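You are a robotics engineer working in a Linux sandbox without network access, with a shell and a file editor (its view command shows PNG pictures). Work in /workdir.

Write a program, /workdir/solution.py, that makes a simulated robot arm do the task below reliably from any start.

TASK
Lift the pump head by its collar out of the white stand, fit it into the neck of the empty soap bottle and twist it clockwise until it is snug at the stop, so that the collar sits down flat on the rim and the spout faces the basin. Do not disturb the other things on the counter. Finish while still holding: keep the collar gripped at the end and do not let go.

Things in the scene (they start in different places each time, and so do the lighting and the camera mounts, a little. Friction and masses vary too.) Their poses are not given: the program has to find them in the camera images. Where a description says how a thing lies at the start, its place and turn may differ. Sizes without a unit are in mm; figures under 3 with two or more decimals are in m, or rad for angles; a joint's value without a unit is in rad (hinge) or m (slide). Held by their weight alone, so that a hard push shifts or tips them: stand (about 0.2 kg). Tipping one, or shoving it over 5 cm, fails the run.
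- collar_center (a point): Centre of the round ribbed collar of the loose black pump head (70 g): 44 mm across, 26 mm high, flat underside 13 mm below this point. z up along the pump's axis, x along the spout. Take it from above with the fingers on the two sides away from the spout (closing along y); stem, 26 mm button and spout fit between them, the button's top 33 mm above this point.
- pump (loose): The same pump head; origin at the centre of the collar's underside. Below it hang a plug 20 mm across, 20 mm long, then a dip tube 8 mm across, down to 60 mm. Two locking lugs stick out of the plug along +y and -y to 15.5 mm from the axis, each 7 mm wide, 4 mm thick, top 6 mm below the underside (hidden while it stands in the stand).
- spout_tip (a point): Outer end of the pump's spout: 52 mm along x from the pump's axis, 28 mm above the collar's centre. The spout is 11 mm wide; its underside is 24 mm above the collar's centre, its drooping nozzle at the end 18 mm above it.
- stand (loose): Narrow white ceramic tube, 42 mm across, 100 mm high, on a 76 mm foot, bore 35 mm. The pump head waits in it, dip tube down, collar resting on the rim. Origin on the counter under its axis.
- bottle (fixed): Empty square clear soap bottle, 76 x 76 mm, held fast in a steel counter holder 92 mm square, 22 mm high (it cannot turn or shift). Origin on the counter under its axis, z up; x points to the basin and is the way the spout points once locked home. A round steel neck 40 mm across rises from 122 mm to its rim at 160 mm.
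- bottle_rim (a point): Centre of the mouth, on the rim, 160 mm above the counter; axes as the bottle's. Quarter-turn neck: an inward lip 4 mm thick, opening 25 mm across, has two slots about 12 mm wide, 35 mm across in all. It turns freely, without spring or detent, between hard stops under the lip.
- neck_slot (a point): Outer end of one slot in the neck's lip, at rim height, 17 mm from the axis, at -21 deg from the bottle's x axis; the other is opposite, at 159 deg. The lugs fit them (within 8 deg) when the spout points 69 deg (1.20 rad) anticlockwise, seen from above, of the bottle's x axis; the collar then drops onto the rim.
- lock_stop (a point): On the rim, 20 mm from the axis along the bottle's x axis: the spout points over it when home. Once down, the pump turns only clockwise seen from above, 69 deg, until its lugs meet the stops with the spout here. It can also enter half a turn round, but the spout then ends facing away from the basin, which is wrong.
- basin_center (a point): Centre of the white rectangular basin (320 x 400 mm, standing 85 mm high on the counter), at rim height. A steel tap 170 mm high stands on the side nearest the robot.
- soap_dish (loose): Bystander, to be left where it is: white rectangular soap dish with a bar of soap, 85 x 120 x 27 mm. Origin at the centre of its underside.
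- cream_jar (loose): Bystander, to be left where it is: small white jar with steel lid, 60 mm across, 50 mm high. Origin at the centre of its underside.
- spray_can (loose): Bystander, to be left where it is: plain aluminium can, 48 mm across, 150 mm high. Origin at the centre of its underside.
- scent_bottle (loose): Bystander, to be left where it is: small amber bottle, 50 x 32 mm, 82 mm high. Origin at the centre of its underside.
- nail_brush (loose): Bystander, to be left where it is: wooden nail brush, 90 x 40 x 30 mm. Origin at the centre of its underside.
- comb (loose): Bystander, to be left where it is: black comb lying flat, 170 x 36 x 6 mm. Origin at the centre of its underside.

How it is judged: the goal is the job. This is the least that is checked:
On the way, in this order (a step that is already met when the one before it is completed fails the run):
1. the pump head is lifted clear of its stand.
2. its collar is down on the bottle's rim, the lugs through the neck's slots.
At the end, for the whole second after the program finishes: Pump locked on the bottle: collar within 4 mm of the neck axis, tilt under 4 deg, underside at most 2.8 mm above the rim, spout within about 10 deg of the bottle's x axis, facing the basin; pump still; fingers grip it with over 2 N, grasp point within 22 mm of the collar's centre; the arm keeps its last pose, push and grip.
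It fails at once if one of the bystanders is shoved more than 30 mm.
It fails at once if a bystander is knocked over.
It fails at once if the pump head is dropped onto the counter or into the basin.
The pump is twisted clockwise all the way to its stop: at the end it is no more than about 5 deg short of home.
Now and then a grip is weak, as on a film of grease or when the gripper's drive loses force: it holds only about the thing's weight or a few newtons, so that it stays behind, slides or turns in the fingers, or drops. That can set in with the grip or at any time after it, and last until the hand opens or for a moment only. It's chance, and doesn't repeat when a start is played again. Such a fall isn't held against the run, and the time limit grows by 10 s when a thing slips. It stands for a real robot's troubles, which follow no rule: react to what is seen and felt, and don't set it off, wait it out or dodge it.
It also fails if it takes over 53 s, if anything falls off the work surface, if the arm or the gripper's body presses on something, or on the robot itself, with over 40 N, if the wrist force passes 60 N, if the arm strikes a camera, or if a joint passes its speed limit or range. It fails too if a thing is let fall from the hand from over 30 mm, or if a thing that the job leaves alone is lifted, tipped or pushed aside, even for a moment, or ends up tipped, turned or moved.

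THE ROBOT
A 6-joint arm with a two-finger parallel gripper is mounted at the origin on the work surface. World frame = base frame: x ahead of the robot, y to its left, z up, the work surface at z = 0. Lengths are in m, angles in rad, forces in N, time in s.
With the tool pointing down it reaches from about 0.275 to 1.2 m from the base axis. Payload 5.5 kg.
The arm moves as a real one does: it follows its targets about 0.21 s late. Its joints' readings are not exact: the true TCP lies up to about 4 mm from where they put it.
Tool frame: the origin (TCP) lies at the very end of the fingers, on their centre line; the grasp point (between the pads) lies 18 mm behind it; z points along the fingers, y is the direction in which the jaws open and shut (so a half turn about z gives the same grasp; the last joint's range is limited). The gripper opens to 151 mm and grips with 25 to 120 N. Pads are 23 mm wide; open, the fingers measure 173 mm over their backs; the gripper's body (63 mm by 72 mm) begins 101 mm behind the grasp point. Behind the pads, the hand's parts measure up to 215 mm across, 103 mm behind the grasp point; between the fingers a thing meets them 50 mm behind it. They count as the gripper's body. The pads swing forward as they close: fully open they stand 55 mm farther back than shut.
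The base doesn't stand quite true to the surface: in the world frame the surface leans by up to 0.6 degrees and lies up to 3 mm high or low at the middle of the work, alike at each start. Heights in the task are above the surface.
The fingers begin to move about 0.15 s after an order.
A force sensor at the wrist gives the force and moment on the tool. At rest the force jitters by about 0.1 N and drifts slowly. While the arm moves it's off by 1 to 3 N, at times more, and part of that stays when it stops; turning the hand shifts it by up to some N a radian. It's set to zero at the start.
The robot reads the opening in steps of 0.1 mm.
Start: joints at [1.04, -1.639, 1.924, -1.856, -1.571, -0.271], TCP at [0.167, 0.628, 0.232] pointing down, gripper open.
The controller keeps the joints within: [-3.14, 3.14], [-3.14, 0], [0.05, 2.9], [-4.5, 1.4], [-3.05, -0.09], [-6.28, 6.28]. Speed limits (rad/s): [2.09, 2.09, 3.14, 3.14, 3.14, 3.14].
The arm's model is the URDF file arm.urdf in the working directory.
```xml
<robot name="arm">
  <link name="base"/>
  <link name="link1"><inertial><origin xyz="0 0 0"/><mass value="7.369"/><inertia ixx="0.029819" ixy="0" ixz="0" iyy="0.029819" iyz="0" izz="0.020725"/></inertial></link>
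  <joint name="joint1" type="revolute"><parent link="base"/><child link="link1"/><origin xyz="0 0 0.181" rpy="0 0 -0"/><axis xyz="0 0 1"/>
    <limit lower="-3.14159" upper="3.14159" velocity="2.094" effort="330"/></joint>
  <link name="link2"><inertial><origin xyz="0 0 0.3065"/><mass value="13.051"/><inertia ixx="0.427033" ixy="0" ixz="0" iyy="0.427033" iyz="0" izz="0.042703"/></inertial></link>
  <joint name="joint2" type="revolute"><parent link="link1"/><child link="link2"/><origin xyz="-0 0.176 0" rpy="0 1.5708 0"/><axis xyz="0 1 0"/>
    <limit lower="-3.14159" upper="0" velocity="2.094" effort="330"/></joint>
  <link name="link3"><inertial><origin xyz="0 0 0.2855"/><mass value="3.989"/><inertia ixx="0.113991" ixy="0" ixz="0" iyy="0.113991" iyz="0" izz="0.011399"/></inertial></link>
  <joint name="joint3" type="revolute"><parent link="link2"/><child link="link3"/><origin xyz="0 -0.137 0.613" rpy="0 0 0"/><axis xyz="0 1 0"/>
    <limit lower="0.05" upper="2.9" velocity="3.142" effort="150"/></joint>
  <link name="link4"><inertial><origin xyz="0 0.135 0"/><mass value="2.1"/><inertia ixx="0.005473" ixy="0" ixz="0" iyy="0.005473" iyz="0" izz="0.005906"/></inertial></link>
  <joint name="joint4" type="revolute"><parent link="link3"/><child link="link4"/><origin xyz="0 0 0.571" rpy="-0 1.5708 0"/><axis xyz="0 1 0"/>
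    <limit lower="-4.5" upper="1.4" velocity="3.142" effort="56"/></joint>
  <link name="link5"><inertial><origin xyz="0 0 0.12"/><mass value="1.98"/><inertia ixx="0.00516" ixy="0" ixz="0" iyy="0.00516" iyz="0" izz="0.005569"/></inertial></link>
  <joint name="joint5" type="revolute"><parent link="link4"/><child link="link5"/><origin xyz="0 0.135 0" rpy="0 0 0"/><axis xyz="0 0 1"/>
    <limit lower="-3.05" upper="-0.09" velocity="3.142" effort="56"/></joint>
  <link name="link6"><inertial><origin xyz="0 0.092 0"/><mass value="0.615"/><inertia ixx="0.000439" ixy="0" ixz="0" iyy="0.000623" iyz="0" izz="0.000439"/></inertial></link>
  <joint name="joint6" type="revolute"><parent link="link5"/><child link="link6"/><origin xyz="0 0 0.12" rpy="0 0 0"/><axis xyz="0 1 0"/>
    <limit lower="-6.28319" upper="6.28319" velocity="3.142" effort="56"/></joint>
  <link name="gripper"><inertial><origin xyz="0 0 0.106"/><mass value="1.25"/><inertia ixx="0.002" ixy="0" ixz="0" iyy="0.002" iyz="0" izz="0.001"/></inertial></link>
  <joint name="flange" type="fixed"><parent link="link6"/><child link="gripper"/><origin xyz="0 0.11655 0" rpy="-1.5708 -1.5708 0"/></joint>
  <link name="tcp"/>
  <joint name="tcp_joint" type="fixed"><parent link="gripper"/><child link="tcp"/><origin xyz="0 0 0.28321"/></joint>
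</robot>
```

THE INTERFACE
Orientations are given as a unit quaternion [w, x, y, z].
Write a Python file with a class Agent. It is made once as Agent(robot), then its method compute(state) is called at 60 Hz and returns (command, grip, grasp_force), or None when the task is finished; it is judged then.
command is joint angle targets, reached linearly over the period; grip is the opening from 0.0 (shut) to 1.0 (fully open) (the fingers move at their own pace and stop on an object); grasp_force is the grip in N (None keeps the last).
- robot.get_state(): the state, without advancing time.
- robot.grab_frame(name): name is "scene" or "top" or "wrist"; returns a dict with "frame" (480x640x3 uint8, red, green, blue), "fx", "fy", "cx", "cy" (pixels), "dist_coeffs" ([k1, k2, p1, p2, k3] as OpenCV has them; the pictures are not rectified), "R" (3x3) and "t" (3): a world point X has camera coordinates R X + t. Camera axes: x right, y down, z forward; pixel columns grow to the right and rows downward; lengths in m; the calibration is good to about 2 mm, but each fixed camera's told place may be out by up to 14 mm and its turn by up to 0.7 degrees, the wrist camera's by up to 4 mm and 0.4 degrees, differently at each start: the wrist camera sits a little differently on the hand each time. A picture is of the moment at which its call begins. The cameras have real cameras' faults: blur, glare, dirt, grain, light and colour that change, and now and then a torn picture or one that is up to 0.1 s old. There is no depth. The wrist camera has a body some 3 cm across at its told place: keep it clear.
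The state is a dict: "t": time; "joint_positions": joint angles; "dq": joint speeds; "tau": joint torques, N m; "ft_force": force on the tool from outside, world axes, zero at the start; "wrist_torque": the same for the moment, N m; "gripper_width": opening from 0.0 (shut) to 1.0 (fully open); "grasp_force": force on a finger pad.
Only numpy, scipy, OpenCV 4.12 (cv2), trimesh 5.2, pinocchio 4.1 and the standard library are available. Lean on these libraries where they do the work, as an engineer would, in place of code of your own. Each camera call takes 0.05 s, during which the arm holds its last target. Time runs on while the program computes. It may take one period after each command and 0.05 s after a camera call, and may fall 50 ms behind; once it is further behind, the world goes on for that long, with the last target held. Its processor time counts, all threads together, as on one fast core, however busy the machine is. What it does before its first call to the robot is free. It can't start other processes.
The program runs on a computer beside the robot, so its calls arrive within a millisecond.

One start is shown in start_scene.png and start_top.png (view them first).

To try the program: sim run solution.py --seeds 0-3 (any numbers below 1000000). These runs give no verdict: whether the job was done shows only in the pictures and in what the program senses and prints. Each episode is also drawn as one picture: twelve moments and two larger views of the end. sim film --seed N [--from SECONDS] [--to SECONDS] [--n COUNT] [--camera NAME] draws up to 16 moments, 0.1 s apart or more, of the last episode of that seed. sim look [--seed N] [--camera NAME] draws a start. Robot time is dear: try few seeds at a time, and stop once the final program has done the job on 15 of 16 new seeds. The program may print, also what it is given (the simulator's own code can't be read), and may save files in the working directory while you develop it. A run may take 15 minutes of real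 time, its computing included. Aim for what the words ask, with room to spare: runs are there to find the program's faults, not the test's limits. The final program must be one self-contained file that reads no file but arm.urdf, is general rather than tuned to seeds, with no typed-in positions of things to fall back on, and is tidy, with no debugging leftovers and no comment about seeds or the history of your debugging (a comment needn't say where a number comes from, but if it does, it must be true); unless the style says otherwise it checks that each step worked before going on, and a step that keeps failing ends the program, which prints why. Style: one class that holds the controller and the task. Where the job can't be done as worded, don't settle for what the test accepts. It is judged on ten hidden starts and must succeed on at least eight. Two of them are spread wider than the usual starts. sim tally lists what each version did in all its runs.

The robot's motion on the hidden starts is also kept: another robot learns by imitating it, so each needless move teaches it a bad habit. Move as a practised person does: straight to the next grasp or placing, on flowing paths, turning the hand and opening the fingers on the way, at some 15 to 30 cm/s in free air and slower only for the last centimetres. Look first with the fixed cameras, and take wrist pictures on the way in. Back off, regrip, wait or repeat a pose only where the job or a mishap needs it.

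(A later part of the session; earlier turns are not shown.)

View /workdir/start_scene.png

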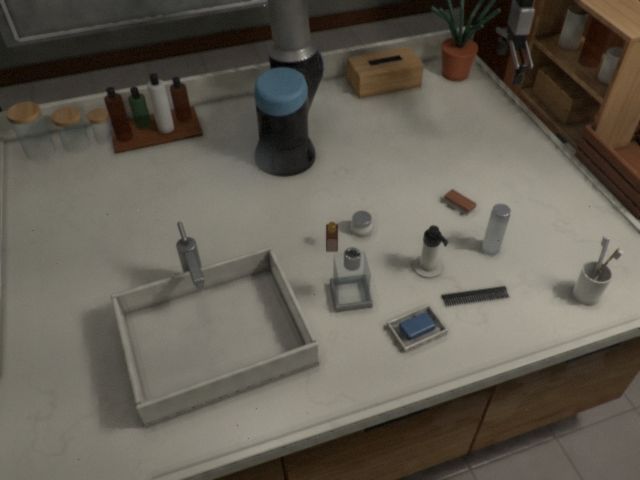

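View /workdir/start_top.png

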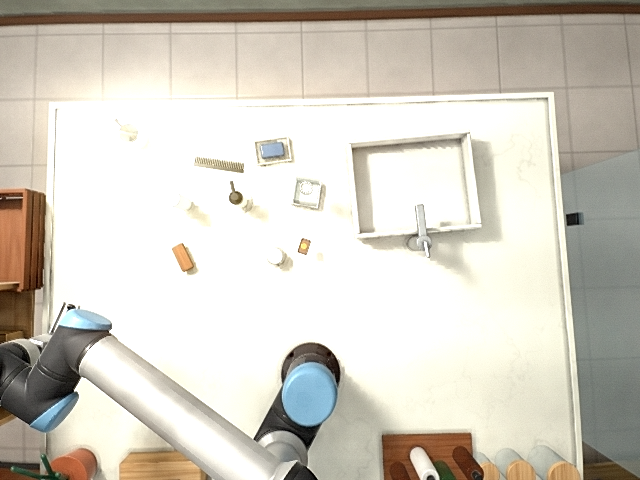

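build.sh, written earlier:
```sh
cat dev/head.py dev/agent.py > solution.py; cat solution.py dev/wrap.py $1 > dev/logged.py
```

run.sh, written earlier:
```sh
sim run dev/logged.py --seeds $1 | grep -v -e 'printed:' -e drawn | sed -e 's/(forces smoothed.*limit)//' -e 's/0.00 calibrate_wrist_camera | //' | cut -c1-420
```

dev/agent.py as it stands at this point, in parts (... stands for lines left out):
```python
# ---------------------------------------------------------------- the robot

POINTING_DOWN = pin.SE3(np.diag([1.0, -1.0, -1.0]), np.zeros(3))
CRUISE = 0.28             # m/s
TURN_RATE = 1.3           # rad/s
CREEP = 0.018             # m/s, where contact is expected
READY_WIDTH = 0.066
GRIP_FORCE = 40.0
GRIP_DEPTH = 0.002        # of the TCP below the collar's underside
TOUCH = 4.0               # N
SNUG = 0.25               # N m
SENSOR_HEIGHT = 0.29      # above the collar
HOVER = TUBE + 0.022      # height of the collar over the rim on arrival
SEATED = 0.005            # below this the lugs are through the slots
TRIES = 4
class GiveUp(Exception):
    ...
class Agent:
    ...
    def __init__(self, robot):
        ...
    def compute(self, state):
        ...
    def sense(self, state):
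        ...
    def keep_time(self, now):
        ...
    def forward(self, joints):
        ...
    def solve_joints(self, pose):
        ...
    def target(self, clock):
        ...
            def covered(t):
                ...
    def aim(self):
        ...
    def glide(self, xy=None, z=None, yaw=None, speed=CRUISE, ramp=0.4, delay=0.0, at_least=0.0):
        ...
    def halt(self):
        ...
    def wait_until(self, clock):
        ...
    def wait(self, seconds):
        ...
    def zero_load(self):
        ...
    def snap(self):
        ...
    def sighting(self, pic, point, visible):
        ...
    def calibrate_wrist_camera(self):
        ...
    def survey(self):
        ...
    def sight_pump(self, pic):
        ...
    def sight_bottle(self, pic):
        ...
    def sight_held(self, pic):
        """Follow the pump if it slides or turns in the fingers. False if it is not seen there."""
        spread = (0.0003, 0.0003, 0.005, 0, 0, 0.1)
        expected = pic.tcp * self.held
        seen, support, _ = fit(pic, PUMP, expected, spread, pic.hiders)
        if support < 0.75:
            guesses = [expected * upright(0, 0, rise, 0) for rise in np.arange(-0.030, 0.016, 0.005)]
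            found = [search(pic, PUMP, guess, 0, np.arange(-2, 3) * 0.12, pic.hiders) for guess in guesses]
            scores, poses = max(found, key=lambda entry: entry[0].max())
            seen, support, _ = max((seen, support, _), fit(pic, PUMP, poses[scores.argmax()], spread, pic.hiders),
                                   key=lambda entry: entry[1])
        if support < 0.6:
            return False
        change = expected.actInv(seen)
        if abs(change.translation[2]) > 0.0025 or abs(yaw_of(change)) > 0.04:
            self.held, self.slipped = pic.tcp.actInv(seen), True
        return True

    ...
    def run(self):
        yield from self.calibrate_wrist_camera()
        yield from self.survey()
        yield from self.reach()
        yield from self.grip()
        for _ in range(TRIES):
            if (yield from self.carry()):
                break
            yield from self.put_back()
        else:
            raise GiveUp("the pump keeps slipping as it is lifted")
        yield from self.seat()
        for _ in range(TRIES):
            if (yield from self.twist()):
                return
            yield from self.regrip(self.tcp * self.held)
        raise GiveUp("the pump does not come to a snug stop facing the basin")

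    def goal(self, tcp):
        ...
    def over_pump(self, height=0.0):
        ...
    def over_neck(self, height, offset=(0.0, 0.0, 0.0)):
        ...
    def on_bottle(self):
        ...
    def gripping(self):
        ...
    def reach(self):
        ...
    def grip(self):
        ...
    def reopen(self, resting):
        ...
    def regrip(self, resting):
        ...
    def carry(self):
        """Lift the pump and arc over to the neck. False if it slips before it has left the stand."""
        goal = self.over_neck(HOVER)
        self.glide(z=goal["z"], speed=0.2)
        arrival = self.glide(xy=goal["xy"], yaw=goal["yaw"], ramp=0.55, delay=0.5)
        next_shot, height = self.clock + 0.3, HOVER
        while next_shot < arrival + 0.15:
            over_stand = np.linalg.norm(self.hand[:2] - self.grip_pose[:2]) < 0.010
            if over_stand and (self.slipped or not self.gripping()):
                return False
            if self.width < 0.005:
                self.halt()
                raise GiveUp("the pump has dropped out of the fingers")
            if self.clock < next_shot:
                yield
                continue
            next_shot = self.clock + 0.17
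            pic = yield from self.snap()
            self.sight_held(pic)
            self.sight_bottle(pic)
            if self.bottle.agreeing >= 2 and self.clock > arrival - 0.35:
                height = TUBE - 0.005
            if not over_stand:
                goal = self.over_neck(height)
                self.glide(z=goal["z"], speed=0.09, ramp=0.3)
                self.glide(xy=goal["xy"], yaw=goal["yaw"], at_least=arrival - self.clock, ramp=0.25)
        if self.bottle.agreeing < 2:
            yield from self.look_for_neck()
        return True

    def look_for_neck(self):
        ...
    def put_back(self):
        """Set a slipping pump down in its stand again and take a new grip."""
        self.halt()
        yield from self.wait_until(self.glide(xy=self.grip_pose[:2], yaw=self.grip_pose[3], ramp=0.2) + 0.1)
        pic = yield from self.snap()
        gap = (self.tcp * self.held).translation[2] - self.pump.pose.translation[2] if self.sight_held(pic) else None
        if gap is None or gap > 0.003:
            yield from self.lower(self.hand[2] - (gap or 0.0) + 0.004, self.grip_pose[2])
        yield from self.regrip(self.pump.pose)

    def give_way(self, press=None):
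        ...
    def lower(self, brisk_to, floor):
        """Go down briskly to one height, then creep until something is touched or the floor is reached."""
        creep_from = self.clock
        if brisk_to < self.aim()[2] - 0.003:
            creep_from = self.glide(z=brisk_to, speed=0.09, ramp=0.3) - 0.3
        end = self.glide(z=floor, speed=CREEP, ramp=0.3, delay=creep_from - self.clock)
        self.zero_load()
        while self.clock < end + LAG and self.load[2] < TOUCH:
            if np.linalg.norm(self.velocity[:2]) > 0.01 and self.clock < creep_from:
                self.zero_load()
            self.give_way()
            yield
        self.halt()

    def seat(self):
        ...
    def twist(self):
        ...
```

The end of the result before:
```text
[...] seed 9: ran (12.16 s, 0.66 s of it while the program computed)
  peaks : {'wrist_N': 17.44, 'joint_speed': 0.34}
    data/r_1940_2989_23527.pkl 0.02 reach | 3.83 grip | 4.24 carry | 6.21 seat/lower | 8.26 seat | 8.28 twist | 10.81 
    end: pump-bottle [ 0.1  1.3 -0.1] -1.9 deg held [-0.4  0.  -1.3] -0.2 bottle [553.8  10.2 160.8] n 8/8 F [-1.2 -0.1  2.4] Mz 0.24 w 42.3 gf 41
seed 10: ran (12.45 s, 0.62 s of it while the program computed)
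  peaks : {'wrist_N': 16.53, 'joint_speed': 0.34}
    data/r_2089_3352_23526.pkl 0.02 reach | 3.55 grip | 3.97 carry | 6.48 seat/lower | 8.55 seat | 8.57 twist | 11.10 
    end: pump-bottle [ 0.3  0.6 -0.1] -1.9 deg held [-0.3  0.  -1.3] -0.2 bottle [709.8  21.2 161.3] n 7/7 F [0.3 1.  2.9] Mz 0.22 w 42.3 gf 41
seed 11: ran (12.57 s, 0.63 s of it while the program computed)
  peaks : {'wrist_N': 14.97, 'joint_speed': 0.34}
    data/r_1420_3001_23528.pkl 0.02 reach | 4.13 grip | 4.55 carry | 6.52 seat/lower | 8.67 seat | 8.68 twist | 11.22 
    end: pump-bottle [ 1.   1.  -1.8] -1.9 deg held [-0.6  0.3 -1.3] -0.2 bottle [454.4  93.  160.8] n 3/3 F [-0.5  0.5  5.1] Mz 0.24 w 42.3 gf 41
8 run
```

```bash
cd /workdir; cat > dev/gf.py <<'E'
import pickle,glob,numpy as np,sys,os
for fn in sorted(glob.glob('data/r_*'),key=os.path.getmtime)[-int(sys.argv[1]):]:
    T=pickle.load(open(fn,'rb'))['ticks'];k=[t for t in T if t['ph'].split('/')[0] in('carry','seat','twist')]
    if k:print(fn,'gf %.1f-%.1f'%(min(t['gf'] for t in k),max(t['gf'] for t in k)),'w %.1f-%.1f'%(min(t['w'] for t in k)*1e3,max(t['w'] for t in k)*1e3))
E
python3 dev/gf.py 14
cat > dev/fault.py <<'E'

_L=Agent
class Agent(_L):
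    MODES=['stay','biasx','yaw','twistslip']
    def __init__(s,r): super().__init__(r);s.mode=None;s.on=False;s.done=False
    def over_neck(s,h,offset=(0,0,0)):
        b={'biasx':(0.004,0.001,0),'yaw':(0,0,0.2),'biasy':(0,-0.0035,0)}.get(s.mode,(0,0,0))
        return super().over_neck(h,np.array(offset)+b)
    def compute(s,st):
        if s.mode is None and hasattr(s,'pump'):
            key=int(abs([f for f in _LOG['frames'] if f[0]=='scene'][0][2]['t'][0])*1e4)
            s.mode=FAULTS.get(key,'none');print('mode',s.mode)
        ph=s.last or ''
        trig={'stay':ph=='carry','slide':ph=='carry' and s.hand[2]>.112,'twistslip':ph=='twist' and s.hand[3]<getattr(s,'y0',-9)-.3,'seatslip':ph=='seat/lower' and s.hand[2]<.168} if s.last else {}
        if ph.startswith('seat'): s.y0=s.hand[3]
        if not s.done and trig.get(s.mode): s.on=True
        if s.on and s.opening>0: s.on=False;s.done=True
        if s.on: st=dict(st,grasp_force=41.,gripper_width=.0423/STROKE)
        o=super().compute(st)
        if o is not None and s.on and s.opening==0: o=(o[0],0.0450/STROKE,o[2])
        return o
FAULTS={1495:'stay',1940:'biasx',2089:'yaw',1420:'twistslip',1753:'slide',1594:'seatslip',1842:'biasy'}
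E
sh dev/build.sh dev/fault.py; sh dev/run.sh 8-11;  sh dev/run.sh 4-6
```

```text
data/r_1764_2950_23157.pkl gf 40.8-42.8 w 42.2-42.3
data/r_1947_3054_23158.pkl gf 40.7-42.9 w 42.3-42.3
data/r_1947_3054_23391.pkl gf 40.6-42.9 w 42.3-42.3
data/r_1593_3317_23393.pkl gf 40.4-42.7 w 42.2-42.3
data/r_1708_3196_23395.pkl gf 40.6-42.8 w 42.2-42.3
data/r_1753_2703_23396.pkl gf 40.7-42.5 w 42.2-42.3
data/r_1594_3162_23485.pkl gf 40.8-42.9 w 42.1-42.1
data/r_1753_2703_23486.pkl gf 40.9-42.6 w 42.2-42.2
data/r_1832_2981_23486.pkl gf 40.3-42.8 w 42.2-42.3
data/r_1842_3083_23489.pkl gf 40.7-42.7 w 42.3-42.3
data/r_2089_3352_23526.pkl gf 40.8-42.7 w 42.3-42.3
data/r_1495_3064_23526.pkl gf 40.2-42.8 w 42.2-42.3
data/r_1940_2989_23527.pkl gf 40.6-42.9 w 42.3-42.3
data/r_1420_3001_23528.pkl gf 40.8-42.6 w 42.3-42.3
seed 8: ran (5.5 s, 0.48 s of it while the program computed)
  peaks : {'wrist_N': 10.76, 'joint_speed': 0.28}
    mode stay
    Traceback (most recent call last):
      File "/workdir/dev/logged.py", line 830, in compute
        try: o=super().compute(st)
               ~~~~~~~~~~~~~~~^^^^
      File "/workdir/dev/logged.py", line 409, in compute
        next(self.task)
        ~~~~^^^^^^^^^^^
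      File "/workdir/dev/logged.py", line 592, in run
        if (yield from self.carry()):
            ^^^^^^^^^^^^^^^^^^^^^^^
      File "/workdir/dev/logged.py", line 688, in carry
        goal = self.over_neck(HOVER)
      File "/workdir/dev/logged.py", line 854, in over_neck
        return super().over_neck(h,np.array(offset)+b)
               ~~~~~~~~~~~~~~~~~^^^^^^^^^^^^^^^^^^^^^^
      File "/workdir/dev/logged.py", line 613, in over_neck
        return self.goal(self.bottle.pose * upright(0, 0, height, ENTRY) * upright(x, y, 0, turn) * self.held.inverse())
                                                                           ~~~~~~~^^^^^^^^^^^^^^^
      File "/workdir/dev/logged.py", line 29, in upright
        return pin.SE3(pin.rpy.rpyToMatrix(0.0, 0.0, yaw), np.array([x, y, z], float))
                       ~~~~~~~~~~~~~~~~~~~^^^^^^^^^^^^^^^
    Boost.Python.ArgumentError: Python argument types in
        None.rpyToMatrix(float, float, numpy.int64)
    did not match C++ signature:
        rpyToMatrix(Eigen::MatrixBase<Eigen::Matrix<double, 3, 1, 0, 3, 1> > rpy)
        rpyToMatrix(double roll, double pitch, double yaw)
    
    data/r_1495_3064_23573.pkl 0.02 reach | 3.73 grip | 4.15 
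    end: pump-bottle [-145.3  237.3  -58. ] 119.1 deg held [-0.1  0.3 -1.3] -0.5 bottle [615.8 -18.2 160. ] n 0/0 F [-2.8  0.1  9.3] Mz 0.01 w 42.3 gf 41
seed 9: ran (14.36 s, 0.68 s of it while the program computed)
  peaks : {'wrist_N': 25.47, 'joint_speed': 0.34}
    mode biasx
    data/r_1940_2989_23598.pkl 0.02 reach | 3.84 grip | 4.26 carry | 6.22 seat/lower | 7.19 seat | 7.76 seat/lower | 8.26 seat | 8.84 seat/lower | 10.47 seat | 10.49 twist | 13.01 
    end: pump-bottle [ 0.5  1.5 -0.1] -1.7 deg held [-0.4  0.  -1.3] -0.2 bottle [553.7  10.1 160.7] n 9/9 F [-1.   0.4  2.7] Mz 0.23 w 42.3 gf 41
seed 10: ran (17.04 s, 0.66 s of it while the program computed)
  peaks : {'wrist_N': 19.51, 'joint_speed': 0.34}
    mode yaw
    data/r_2089_3352_23603.pkl 0.02 reach | 3.59 grip | 4.01 carry | 6.53 seat/lower | 8.06 seat | 8.62 seat/lower | 9.14 seat | 9.72 seat/lower | 10.24 seat | 10.82 seat/lower | 11.32 seat | 12.01 seat/lower | 13.07 seat | 13.09 twist | 15.69 
    end: pump-bottle [ 0.   1.2 -0.2] -2.1 deg held [-1.2  0.1 -1.3] -0.1 bottle [709.8  20.9 160.8] n 6/6 F [0.7 0.8 2.2] Mz 0.21 w 42.3 gf 41
seed 11: ran (5.99 s, 0.72 s of it while the program computed)
  peaks : {'wrist_N': 7.89, 'joint_speed': 0.24}
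    mode twistslip
    Traceback (most recent call last):
      File "/workdir/dev/logged.py", line 830, in compute
        try: o=super().compute(st)
               ~~~~~~~~~~~~~~~^^^^
      File "/workdir/dev/logged.py", line 409, in compute
        next(self.task)
        ~~~~^^^^^^^^^^^
      File "/workdir/dev/logged.py", line 592, in run
        if (yield from self.carry()):
            ^^^^^^^^^^^^^^^^^^^^^^^
      File "/workdir/dev/logged.py", line 688, in carry
        goal = self.over_neck(HOVER)
      File "/workdir/dev/logged.py", line 854, in over_neck
        return super().over_neck(h,np.array(offset)+b)
               ~~~~~~~~~~~~~~~~~^^^^^^^^^^^^^^^^^^^^^^
      File "/workdir/dev/logged.py", line 613, in over_neck
        return self.goal(self.bottle.pose * upright(0, 0, height, ENTRY) * upright(x, y, 0, turn) * self.held.inverse())
                                                                           ~~~~~~~^^^^^^^^^^^^^^^
      File "/workdir/dev/logged.py", line 29, in upright
        return pin.SE3(pin.rpy.rpyToMatrix(0.0, 0.0, yaw), np.array([x, y, z], float))
                       ~~~~~~~~~~~~~~~~~~~^^^^^^^^^^^^^^^
    Boost.Python.ArgumentError: Python argument types in
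        None.rpyToMatrix(float, float, numpy.int64)
    did not match C++ signature:
        rpyToMatrix(Eigen::MatrixBase<Eigen::Matrix<double, 3, 1, 0, 3, 1> > rpy)
        rpyToMatrix(double roll, double pitch, double yaw)
    
    data/r_1420_3001_23573.pkl 0.02 reach | 4.22 grip | 4.64 
    end: pump-bottle [186.5 168.7 -59.3] 48.7 deg held [-0.6  0.3 -1.3] -0.2 bottle [451.7  84.1 160. ] n 0/0 F [-1.4 -0.2  7.1] Mz 0.01 w 42.3 gf 42
4 run
seed 4: ran (6.14 s, 0.71 s of it while the program computed)
  peaks : {'wrist_N': 9.75, 'joint_speed': 0.24}
    mode slide
    Traceback (most recent call last):
      File "/workdir/dev/logged.py", line 830, in compute
        try: o=super().compute(st)
               ~~~~~~~~~~~~~~~^^^^
      File "/workdir/dev/logged.py", line 409, in compute
        next(self.task)
        ~~~~^^^^^^^^^^^
      File "/workdir/dev/logged.py", line 592, in run
        if (yield from self.carry()):
            ^^^^^^^^^^^^^^^^^^^^^^^
      File "/workdir/dev/logged.py", line 688, in carry
        goal = self.over_neck(HOVER)
      File "/workdir/dev/logged.py", line 854, in over_neck
        return super().over_neck(h,np.array(offset)+b)
               ~~~~~~~~~~~~~~~~~^^^^^^^^^^^^^^^^^^^^^^
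      File "/workdir/dev/logged.py", line 613, in over_neck
        return self.goal(self.bottle.pose * upright(0, 0, height, ENTRY) * upright(x, y, 0, turn) * self.held.inverse())
                                                                           ~~~~~~~^^^^^^^^^^^^^^^
      File "/workdir/dev/logged.py", line 29, in upright
        return pin.SE3(pin.rpy.rpyToMatrix(0.0, 0.0, yaw), np.array([x, y, z], float))
                       ~~~~~~~~~~~~~~~~~~~^^^^^^^^^^^^^^^
    Boost.Python.ArgumentError: Python argument types in
        None.rpyToMatrix(float, float, numpy.int64)
    did not match C++ signature:
        rpyToMatrix(Eigen::MatrixBase<Eigen::Matrix<double, 3, 1, 0, 3, 1> > rpy)
        rpyToMatrix(double roll, double pitch, double yaw)
    
    data/r_1753_2703_23624.pkl 0.02 reach | 4.38 grip | 4.79 
    end: pump-bottle [-12.1 157.  -58.3] 149.8 deg held [ 0.   0.  -1.3] -0.1 bottle [651.5  13.8 160. ] n 0/0 F [-1.8  0.   8.7] Mz 0.02 w 42.3 gf 42
seed 5: ran (5.33 s, 0.67 s of it while the program computed)
  peaks : {'wrist_N': 10.29, 'joint_speed': 0.25}
    mode seatslip
    Traceback (most recent call last):
      File "/workdir/dev/logged.py", line 830, in compute
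        try: o=super().compute(st)
               ~~~~~~~~~~~~~~~^^^^
      File "/workdir/dev/logged.py", line 409, in compute
        next(self.task)
        ~~~~^^^^^^^^^^^
      File "/workdir/dev/logged.py", line 592, in run
        if (yield from self.carry()):
            ^^^^^^^^^^^^^^^^^^^^^^^
      File "/workdir/dev/logged.py", line 688, in carry
        goal = self.over_neck(HOVER)
      File "/workdir/dev/logged.py", line 854, in over_neck
        return super().over_neck(h,np.array(offset)+b)
               ~~~~~~~~~~~~~~~~~^^^^^^^^^^^^^^^^^^^^^^
      File "/workdir/dev/logged.py", line 613, in over_neck
        return self.goal(self.bottle.pose * upright(0, 0, height, ENTRY) * upright(x, y, 0, turn) * self.held.inverse())
                                                                           ~~~~~~~^^^^^^^^^^^^^^^
      File "/workdir/dev/logged.py", line 29, in upright
        return pin.SE3(pin.rpy.rpyToMatrix(0.0, 0.0, yaw), np.array([x, y, z], float))
                       ~~~~~~~~~~~~~~~~~~~^^^^^^^^^^^^^^^
    Boost.Python.ArgumentError: Python argument types in
        None.rpyToMatrix(float, float, numpy.int64)
    did not match C++ signature:
        rpyToMatrix(Eigen::MatrixBase<Eigen::Matrix<double, 3, 1, 0, 3, 1> > rpy)
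        rpyToMatrix(double roll, double pitch, double yaw)
    
    data/r_1594_3162_23624.pkl 0.02 reach | 3.57 grip | 3.98 
    end: pump-bottle [ 17.3 278.6 -57.9] 145.9 deg held [-0.3  0.1 -1.3] -0.2 bottle [458.7  53.2 160. ] n 0/0 F [-1.5 -1.   9.2] Mz 0.02 w 42.3 gf 41
seed 6: ran (13.17 s, 0.69 s of it while the program computed)
  peaks : {'wrist_N': 19.91, 'joint_speed': 0.34}
    mode biasy
    data/r_1842_3083_23648.pkl 0.02 reach | 4.56 grip | 4.97 carry | 7.12 seat/lower | 9.24 seat | 9.26 twist | 11.82 
    end: pump-bottle [-0.8  0.2 -1.1] -2.3 deg held [-0.2 -0.  -1.3] -0.2 bottle [ 556.2 -116.   160.6] n 5/5 F [-0.3 -0.7  2.5] Mz 0.23 w 42.3 gf 41
3 run
```

```bash
cd /workdir; sed -i 's/rpyToMatrix(0.0, 0.0, yaw)/rpyToMatrix(0.0, 0.0, float(yaw))/' dev/head.py; sh dev/build.sh dev/fault.py; sh dev/run.sh 8,11,4,5
```

```text
seed 8: ran (14.27 s, 0.68 s of it while the program computed)
  peaks : {'wrist_N': 15.14, 'joint_speed': 0.34}
    mode stay
    data/r_1495_3064_23710.pkl 0.02 reach | 3.92 grip | 4.34 carry | 4.66 put_back | 5.08 put_back/regrip/reopen | 5.86 put_back/regrip/grip | 6.28 carry | 8.43 seat/lower | 10.39 seat | 10.41 twist | 12.93 
    end: pump-bottle [0.2 0.1 1.4] -1.7 deg held [-0.   0.3 -1.5] -0.3 bottle [584.3  -8.6 160.7] n 4/4 F [1.2 2.2 2.1] Mz 0.22 w 42.2 gf 41
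seed 11: ran (14.9 s, 0.77 s of it while the program computed)
  peaks : {'wrist_N': 16.06, 'joint_speed': 0.34}
    mode twistslip
    data/r_1420_3001_23710.pkl 0.02 reach | 4.27 grip | 4.68 carry | 6.65 seat/lower | 8.85 seat | 8.87 twist | 10.23 regrip/reopen | 11.05 regrip/grip | 11.47 twist | 13.55 
    end: pump-bottle [ 1.3  1.6 -2.8] -2.4 deg held [-0.4  0.4 -1.7] -0.3 bottle [454.5  92.7 161. ] n 4/4 F [-0.8  0.2  4.4] Mz 0.25 w 42.5 gf 41
seed 4: ran (15.76 s, 0.59 s of it while the program computed)
  peaks : {'wrist_N': 16.22, 'joint_speed': 0.36}
    mode slide
    data/r_1753_2703_23716.pkl 0.02 reach | 4.26 grip | 4.67 carry | 5.36 put_back | 5.78 put_back/regrip/reopen | 6.97 put_back/regrip/grip | 7.39 carry | 9.72 seat/lower | 11.82 seat | 11.84 twist | 14.41 
    end: pump-bottle [ 0.4  0.  -0.7] -2.4 deg held [-0.2  0.1 -1.3] -0.2 bottle [667.5  16.3 161.8] n 6/6 F [1.2 1.3 3.9] Mz 0.19 w 42.3 gf 41
seed 5: ran (14.69 s, 0.66 s of it while the program computed)
  peaks : {'wrist_N': 9.63, 'joint_speed': 0.34}
    mode seatslip
    data/r_1594_3162_23710.pkl 0.02 reach | 3.56 grip | 3.98 carry | 6.12 seat/lower | 8.66 seat | 8.68 twist | 9.53 regrip/reopen | 10.34 regrip/grip | 10.76 twist | 13.34 
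    end: pump-bottle [ 1.2  1.2 -1.5] -2.2 deg held [-0.2  0.3 -1.7] -0.5 bottle [460.6  65.8 161.4] n 7/7 F [-0.1 -0.8  3.8] Mz 0.20 w 42.3 gf 41
4 run
```

```bash
cd /workdir; python3 - <<'E'
s=open('dev/agent.py').read()
def rep(a,b):
    global s
    assert s.count(a)==1,a
    s=s.replace(a,b)
rep('''np.arange(-0.030, 0.016, 0.005)]''','''np.arange(-0.042, 0.019, 0.006)]''')
rep('''            seen, support, _ = max((seen, support, _), fit(pic, PUMP, poses[scores.argmax()], spread, pic.hiders),
                                   key=lambda entry: entry[1])
''','''            moved, moved_support, _ = fit(pic, PUMP, poses[scores.argmax()], spread, pic.hiders)
            if moved_support > support + 0.1:
                seen, support = moved, moved_support
''')
rep('''        yield from self.seat()
''','''        yield from self.seat()
        if self.slipped or not self.gripping():
            yield from self.regrip(self.tcp * self.held)
''')
rep('''            if self.width < 0.005:
''','''            if self.width < EMPTY:
''')
rep('''GRIP_FORCE = 40.0
''','''EMPTY = 0.005             # fingers closer than this hold nothing
GRIP_FORCE = 40.0
''')
rep('''                self.glide(z=goal["z"], speed=0.09, ramp=0.3)
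''','''                self.glide(z=goal["z"], speed=CRUISE if goal["z"] > self.aim()[2] else BRISK, ramp=0.3)
''')
rep('''z=brisk_to, speed=0.09,''','''z=brisk_to, speed=BRISK,''')
rep('''CREEP = ''','''BRISK = 0.09              # m/s, with the dip tube in the neck
CREEP = ''')
rep('''        if gap is None or gap > 0.003:
''','''        if self.width > EMPTY and (gap is None or gap > 0.003):
''')
open('dev/agent.py','w').write(s)
E
sh dev/build.sh; sh dev/run.sh 100-107; python3 dev/gf.py 8
```

```text
seed 100: ran (12.47 s, 0.72 s of it while the program computed)
  peaks : {'wrist_N': 15.67, 'joint_speed': 0.34}
    data/r_1914_2701_23787.pkl 0.02 reach | 4.26 grip | 4.67 carry | 6.46 seat/lower | 8.57 seat | 8.59 twist | 11.12 
    end: pump-bottle [ 0.4  1.5 -1.3] -1.9 deg held [-0.3  0.3 -1.3] -0.3 bottle [603.  -31.1 161.7] n 7/7 F [-0.3  1.3  3.4] Mz 0.21 w 42.3 gf 41
seed 101: ran (12.44 s, 0.79 s of it while the program computed)
  peaks : {'wrist_N': 16.45, 'joint_speed': 0.34}
    data/r_1369_2937_23788.pkl 0.02 reach | 4.11 grip | 4.53 carry | 6.53 seat/lower | 8.57 seat | 8.59 twist | 11.09 
    end: pump-bottle [0.3 0.4 0.1] -1.5 deg held [-0.3 -0.1 -1.3] -0.1 bottle [520.7 -21.7 160.8] n 7/7 F [0.4 0.  3. ] Mz 0.22 w 42.2 gf 41
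seed 102: ran (12.4 s, 0.67 s of it while the program computed)
  peaks : {'wrist_N': 17.21, 'joint_speed': 0.34}
    data/r_1941_2838_23791.pkl 0.02 reach | 3.93 grip | 4.35 carry | 6.50 seat/lower | 8.50 seat | 8.52 twist | 11.05 
    end: pump-bottle [0.3 0.5 1. ] -1.9 deg held [-0.1  0.1 -1.3] -0.3 bottle [539.2 -18.6 160.3] n 4/4 F [0.9 1.3 2.6] Mz 0.21 w 42.2 gf 41
seed 103: ran (15.07 s, 0.75 s of it while the program computed)
  peaks : {'wrist_N': 17.04, 'joint_speed': 0.34}
    data/r_1636_3021_23799.pkl 0.02 reach | 4.15 grip | 4.57 carry | 4.97 put_back | 5.38 put_back/lower | 5.93 put_back/regrip/reopen | 6.68 put_back/regrip/grip | 7.10 carry | 9.07 seat/lower | 11.15 seat | 11.17 twist | 13.72 
    end: pump-bottle [ 0.3  0.8 -0.6] -2.1 deg held [-0.2  0.1 -1.5] -0.1 bottle [459.3 -10.5 160.9] n 7/7 F [0.3 0.4 1.5] Mz 0.22 w 42.3 gf 41
seed 104: ran (12.16 s, 0.79 s of it while the program computed)
  peaks : {'wrist_N': 15.89, 'joint_speed': 0.34}
    data/r_1730_3347_23824.pkl 0.02 reach | 3.91 grip | 4.33 carry | 6.29 seat/lower | 8.28 seat | 8.29 twist | 10.81 
    end: pump-bottle [ 0.6 -0.1  1.2] -1.7 deg held [-0.6  0.3 -1.3] -0.3 bottle [599.9  58.  159.9] n 3/3 F [-0.5  0.8  4.4] Mz 0.23 w 42.3 gf 41
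seed 105: ran (12.54 s, 0.82 s of it while the program computed)
  peaks : {'wrist_N': 16.64, 'joint_speed': 0.34}
    data/r_1448_2859_23827.pkl 0.02 reach | 4.19 grip | 4.61 carry | 6.58 seat/lower | 8.62 seat | 8.64 twist | 11.19 
    end: pump-bottle [0.6 0.8 0.1] -2.1 deg held [-0.3  0.3 -1.3] -0.4 bottle [579.5 -55.  161.2] n 7/7 F [ 0.8 -0.   3.5] Mz 0.26 w 42.2 gf 41
seed 106: ran (12.97 s, 0.65 s of it while the program computed)
  peaks : {'wrist_N': 14.49, 'joint_speed': 0.34}
    data/r_1661_3165_23832.pkl 0.02 reach | 3.85 grip | 4.27 carry | 6.97 seat/lower | 9.03 seat | 9.05 twist | 11.62 
    end: pump-bottle [ 0.5  0.4 -0.4] -2.3 deg held [-0.4  0.3 -1.3] -0.4 bottle [ 645.5 -113.6  160.4] n 6/6 F [1.1 0.7 3.1] Mz 0.22 w 42.3 gf 41
seed 107: ran (12.82 s, 1.12 s of it while the program computed)
  peaks : {'wrist_N': 20.96, 'joint_speed': 0.34}
    data/r_1714_3307_23840.pkl 0.02 reach | 4.23 grip | 4.65 carry | 6.80 seat/lower | 8.88 seat | 8.90 twist | 11.47 
    end: pump-bottle [ 0.3  0.2 -0.5] -2.4 deg held [-0.4  0.1 -1.3] -0.1 bottle [505.5   7.6 161.1] n 8/8 F [0.3 1.3 3.4] Mz 0.20 w 42.3 gf 41
8 run
data/r_1914_2701_23787.pkl gf 40.4-42.7 w 42.3-42.3
data/r_1369_2937_23788.pkl gf 40.6-42.8 w 42.2-42.3
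data/r_1941_2838_23791.pkl gf 40.7-42.9 w 42.2-42.2
data/r_1636_3021_23799.pkl gf 40.6-42.9 w 42.2-42.3
data/r_1730_3347_23824.pkl gf 40.6-42.7 w 42.2-42.3
data/r_1448_2859_23827.pkl gf 40.5-42.8 w 42.2-42.3
data/r_1661_3165_23832.pkl gf 40.9-42.5 w 42.3-42.3
data/r_1714_3307_23840.pkl gf 40.6-43.2 w 42.2-42.3
```

```bash
cd /workdir; python3 dev/show.py data/r_1636_3021*.pkl p 5 | head -18;  python3 dev/show.py data/r_1636_3021*.pkl t 4.3 6.3 4;  python3 dev/show.py data/r_1714_3307*.pkl t 0 12 1 | awk '{if($1-p>0.075)print p,$1,$2;p=$1}' | tr '\n' ';'
```

View /workdir/pics/z.png

```text
0 0.02 
3 2.57 | PUMP [ 521.9  183.3   99.9] -36.0 g0.77 v0.83 
4 2.87 | PUMP [ 521.5  184.9  100.2] -35.8 g0.87 v1.00 
5 3.17 | PUMP [ 521.3  186.1  100.4] -36.1 g0.98 v1.00 
6 3.57 | PUMP [ 520.9  186.6  100.6] -35.6 g0.95 v1.00 
7 3.87 | PUMP [ 521.3  186.4  101.5] -35.6 g0.91 v1.00 
8 4.57 | PUMP [ 521.5  186.2  101.6] -35.2 g0.91 v0.63 tool [-0.2  0.3 -1.3] -0.4
9 4.90 | PUMP [ 521.   186.2  104.6] -35.6 g0.93 v0.62 tool [-0.   0.  -0.8] -0.0
10 5.38 | PUMP [ 521.5  186.3  104.6] -35.5 g0.85 v0.65 tool [-0.  -0.   5.2] -0.1
11 6.25 | PUMP [ 521.9  186.7  101.8] -35.8 g0.90 v1.00 
12 7.10 | PUMP [ 522.1  186.8  101.6] -35.7 g0.94 v0.62 tool [-0.2  0.1 -1.5] -0.1
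13 7.42 | PUMP [ 521.6  186.7  104.4] -35.8 g0.77 v0.62 tool [ 0.  -0.  -1.6] 0.0
14 7.60 | PUMP [ 521.3  186.6  123.1] -35.5 g0.89 v0.62 tool [-0.1  0.3 -1.9] -0.3
15 7.78 | PUMP [ 521.8  186.5  155.1] -35.6 g0.93 v0.62 tool [-0.2  0.2 -1.9] -0.3
16 7.97 | PUMP [ 521.1  181.3  190.8] -35.1 g0.93 v0.62 tool [-0.2  0.2 -1.8] -0.2| NECK [458.4 -11.6 160. ] -81.3 g0.98 v1.00 | HOLD [460.1  -9.3 160. ] -82.5 g0.52 v0.90 
17 8.15 | PUMP [ 517.3  158.9  222.3] -32.7 g0.90 v0.62 tool [-0.2  0.1 -1.5] -0.2| NECK [458.4 -11.3 160. ] -81.3 g0.93 v1.00 | HOLD [459.3  -9.3 160. ] -81.8 g0.55 v0.85 
18 8.33 | PUMP [ 509.7  117.9  237.8] -28.3 g0.91 v0.62 tool [-0.2  0.2 -1.5] -0.3| NECK [458.6 -10.9 160. ] -81.3 g0.84 v1.00 | HOLD [459.3  -8.5 160. ] -82.1 g0.62 v0.81 
19 8.52 | PUMP [ 498.1   72.   242. ] -23.3 g0.90 v0.62 tool [-0.2  0.2 -2.1] -0.3| NECK [459.  -10.8 160.1] -81.7 g0.77 v1.00 | HOLD [463.3 -13.4 160.1] -82.4 g0.68 v0.80 
4.30 grip [521.2 186.2 101.2 -35.7] [ 0.1  0.  -1.7  0. ] F [-0.6 -0.1 -0.3] M [ 1.1  0.9 -1.6] w66.1 g0 v16
4.37 grip [521.2 186.3 100.5 -35.7] [ 0.1  0.  -0.9  0. ] F [-0.2 -0.4 -0.2] M [-0.8  2.  -2.6] w57.0 g0 v10
4.43 grip [521.3 186.3 100.  -35.6] [ 0.1  0.  -0.5  0. ] F [-0.5 -0.4  0. ] M [-0.4  1.8 -1.6] w46.3 g0 v5
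4.50 grip [521.8 186.3 100.3 -35.6] [-0.5 -0.  -0.7  0. ] F [-2.  -0.5  7.1] M [  6.3  65.3   0.7] w42.3 g41 v2
4.57 carry [521.8 186.3 100.3 -35.6] [-0.5 -0.  -0.6  0. ] F [-2.5 -0.6  8.9] M [-2.  70.6  0.6] w42.3 g41 v2
4.68 carry [521.9 186.3 100.3 -35.6] [-0.6 -0.   1.   0. ] F [-2.7 -0.6  9.4] M [-0.1 81.8 -0.5] w42.3 g41 v1
4.75 carry [521.8 186.3 100.3 -35.6] [-0.5 -0.   5.1 -0. ] F [ 0.7 -0.3  2.9] M [  9.4 -36.3  -2.1] w42.3 g41 v3
4.82 carry [521.4 186.3 100.8 -35.6] [-0.1 -0.  12.2  0. ] F [ 0.  -0.2 -2.2] M [ 4.9 -4.8 -1.2] w42.2 g41 v18
4.88 carry [521.1 186.3 102.9 -35.6] [  0.3   0.   20.6   0. ] F [-0.2 -0.7 -2.9] M [ 0.2  2.5 -0.9] w42.2 g41 v49
5.00 put_back [521.  186.3 112.7 -35.6] [-0.1 -0.  -3.6 -0. ] F [-0.8 -0.1 -1. ] M [ 3.  -5.  -0.3] w43.6 g8 v111
5.07 put_back [522.  186.3 117.3 -35.6] [-0.9 -0.  -8.2 -0. ] F [ 0.1 -0.8  2.4] M [ -0.5 -15.1  -1.2] w41.8 g45 v8
5.13 put_back [521.7 186.3 115.4 -35.6] [-0.2 -0.  -6.3 -0. ] F [-1.  -1.1 -1.4] M [-0.7  2.4 -0.5] w41.8 g45 v45
5.20 put_back [521.2 186.3 112.9 -35.6] [ 0.5  0.  -3.7 -0. ] F [ 0.2 -0.3 -1.4] M [ 0.4  3.3 -0.2] w41.8 g45 v33
5.27 put_back [521.2 186.3 111.2 -35.6] [ 0.6  0.  -2.   0. ] F [-0.2  0.2 -1.2] M [ 1.5 -1.4  0.2] w41.8 g45 v19
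5.33 put_back [521.4 186.3 110.2 -35.6] [ 0.5  0.  -1.1  0. ] F [-0.6  0.1 -0.6] M [-0.   0.7 -0.7] w41.8 g45 v10
5.45 back/lower [521.6 186.3 109.4 -35.6] [ 0.2  0.  -0.4  0. ] F [-0.3 -0.1 -1.1] M [-0.4  1.1 -1.6] w41.8 g45 v5
5.52 back/lower [521.6 186.3 109.2 -35.6] [ 0.2  0.  -0.5  0. ] F [-0.3 -0.2 -1. ] M [-0.1  1.1 -1.6] w41.8 g45 v2
5.58 back/lower [521.7 186.3 109.1 -35.6] [ 0.1  0.  -1.1 -0. ] F [-0.4 -0.4 -1. ] M [ 0.4  0.9 -0.8] w41.8 g45 v2
5.65 back/lower [521.7 186.3 108.9 -35.6] [ 0.1 -0.  -1.9  0. ] F [-0.4 -0.3 -1.2] M [ 0.2  1.2 -0.6] w41.8 g45 v5
5.72 back/lower [521.8 186.3 108.5 -35.6] [ 0.1 -0.  -2.7 -0. ] F [-0.6  0.3 -0.6] M [ 0.2  2.2 -2.2] w41.8 g45 v8
5.78 back/lower [521.8 186.3 107.8 -35.6] [ 0.1 -0.  -3.2 -0. ] F [-0.8  0.2 -1. ] M [ 1.2  2.  -1.7] w41.8 g45 v13
5.85 back/lower [521.8 186.3 106.9 -35.6] [ 0.1  0.  -3.5  0. ] F [-0.8  0.2 -0.8] M [ 0.   2.  -2.2] w41.8 g45 v14
5.92 back/lower [521.8 186.3 105.9 -35.6] [ 0.1  0.  -3.6  0. ] F [-2.1  0.4  3.4] M [11.1 45.5 -1.1] w41.8 g46 v13
5.98 rip/reopen [522.3 186.3 105.4 -35.6] [-0.5  0.   0.3 -0. ] F [-4.2 -0.6 17.3] M [-27.  129.4  -5.1] w41.8 g47 v12
6.05 rip/reopen [522.6 186.3 105.5 -35.6] [-0.8 -0.   0.2 -0. ] F [-1.6 -0.1  9.9] M [-6.  25.8 -2. ] w41.8 g46 v2
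6.12 rip/reopen [522.4 186.3 105.5 -35.6] [-0.6 -0.   0.2  0. ] F [-0.4 -0.4 -0.1] M [-1.   4.7 -0.2] w45.7 g0 v16
6.18 rip/reopen [521.9 186.3 105.3 -35.6] [-0.1  0.   0.4  0. ] F [-0.6 -0.3 -0.1] M [-2.2  4.4 -0.9] w56.2 g0 v2
6.25 rip/reopen [521.8 186.3 105.4 -35.6] [-0.   0.   0.2 -0. ] F [-0.4 -0.3  0.2] M [-1.8  2.2 -1.9] w65.4 g0 v3
0.02 1.30 reach;
```

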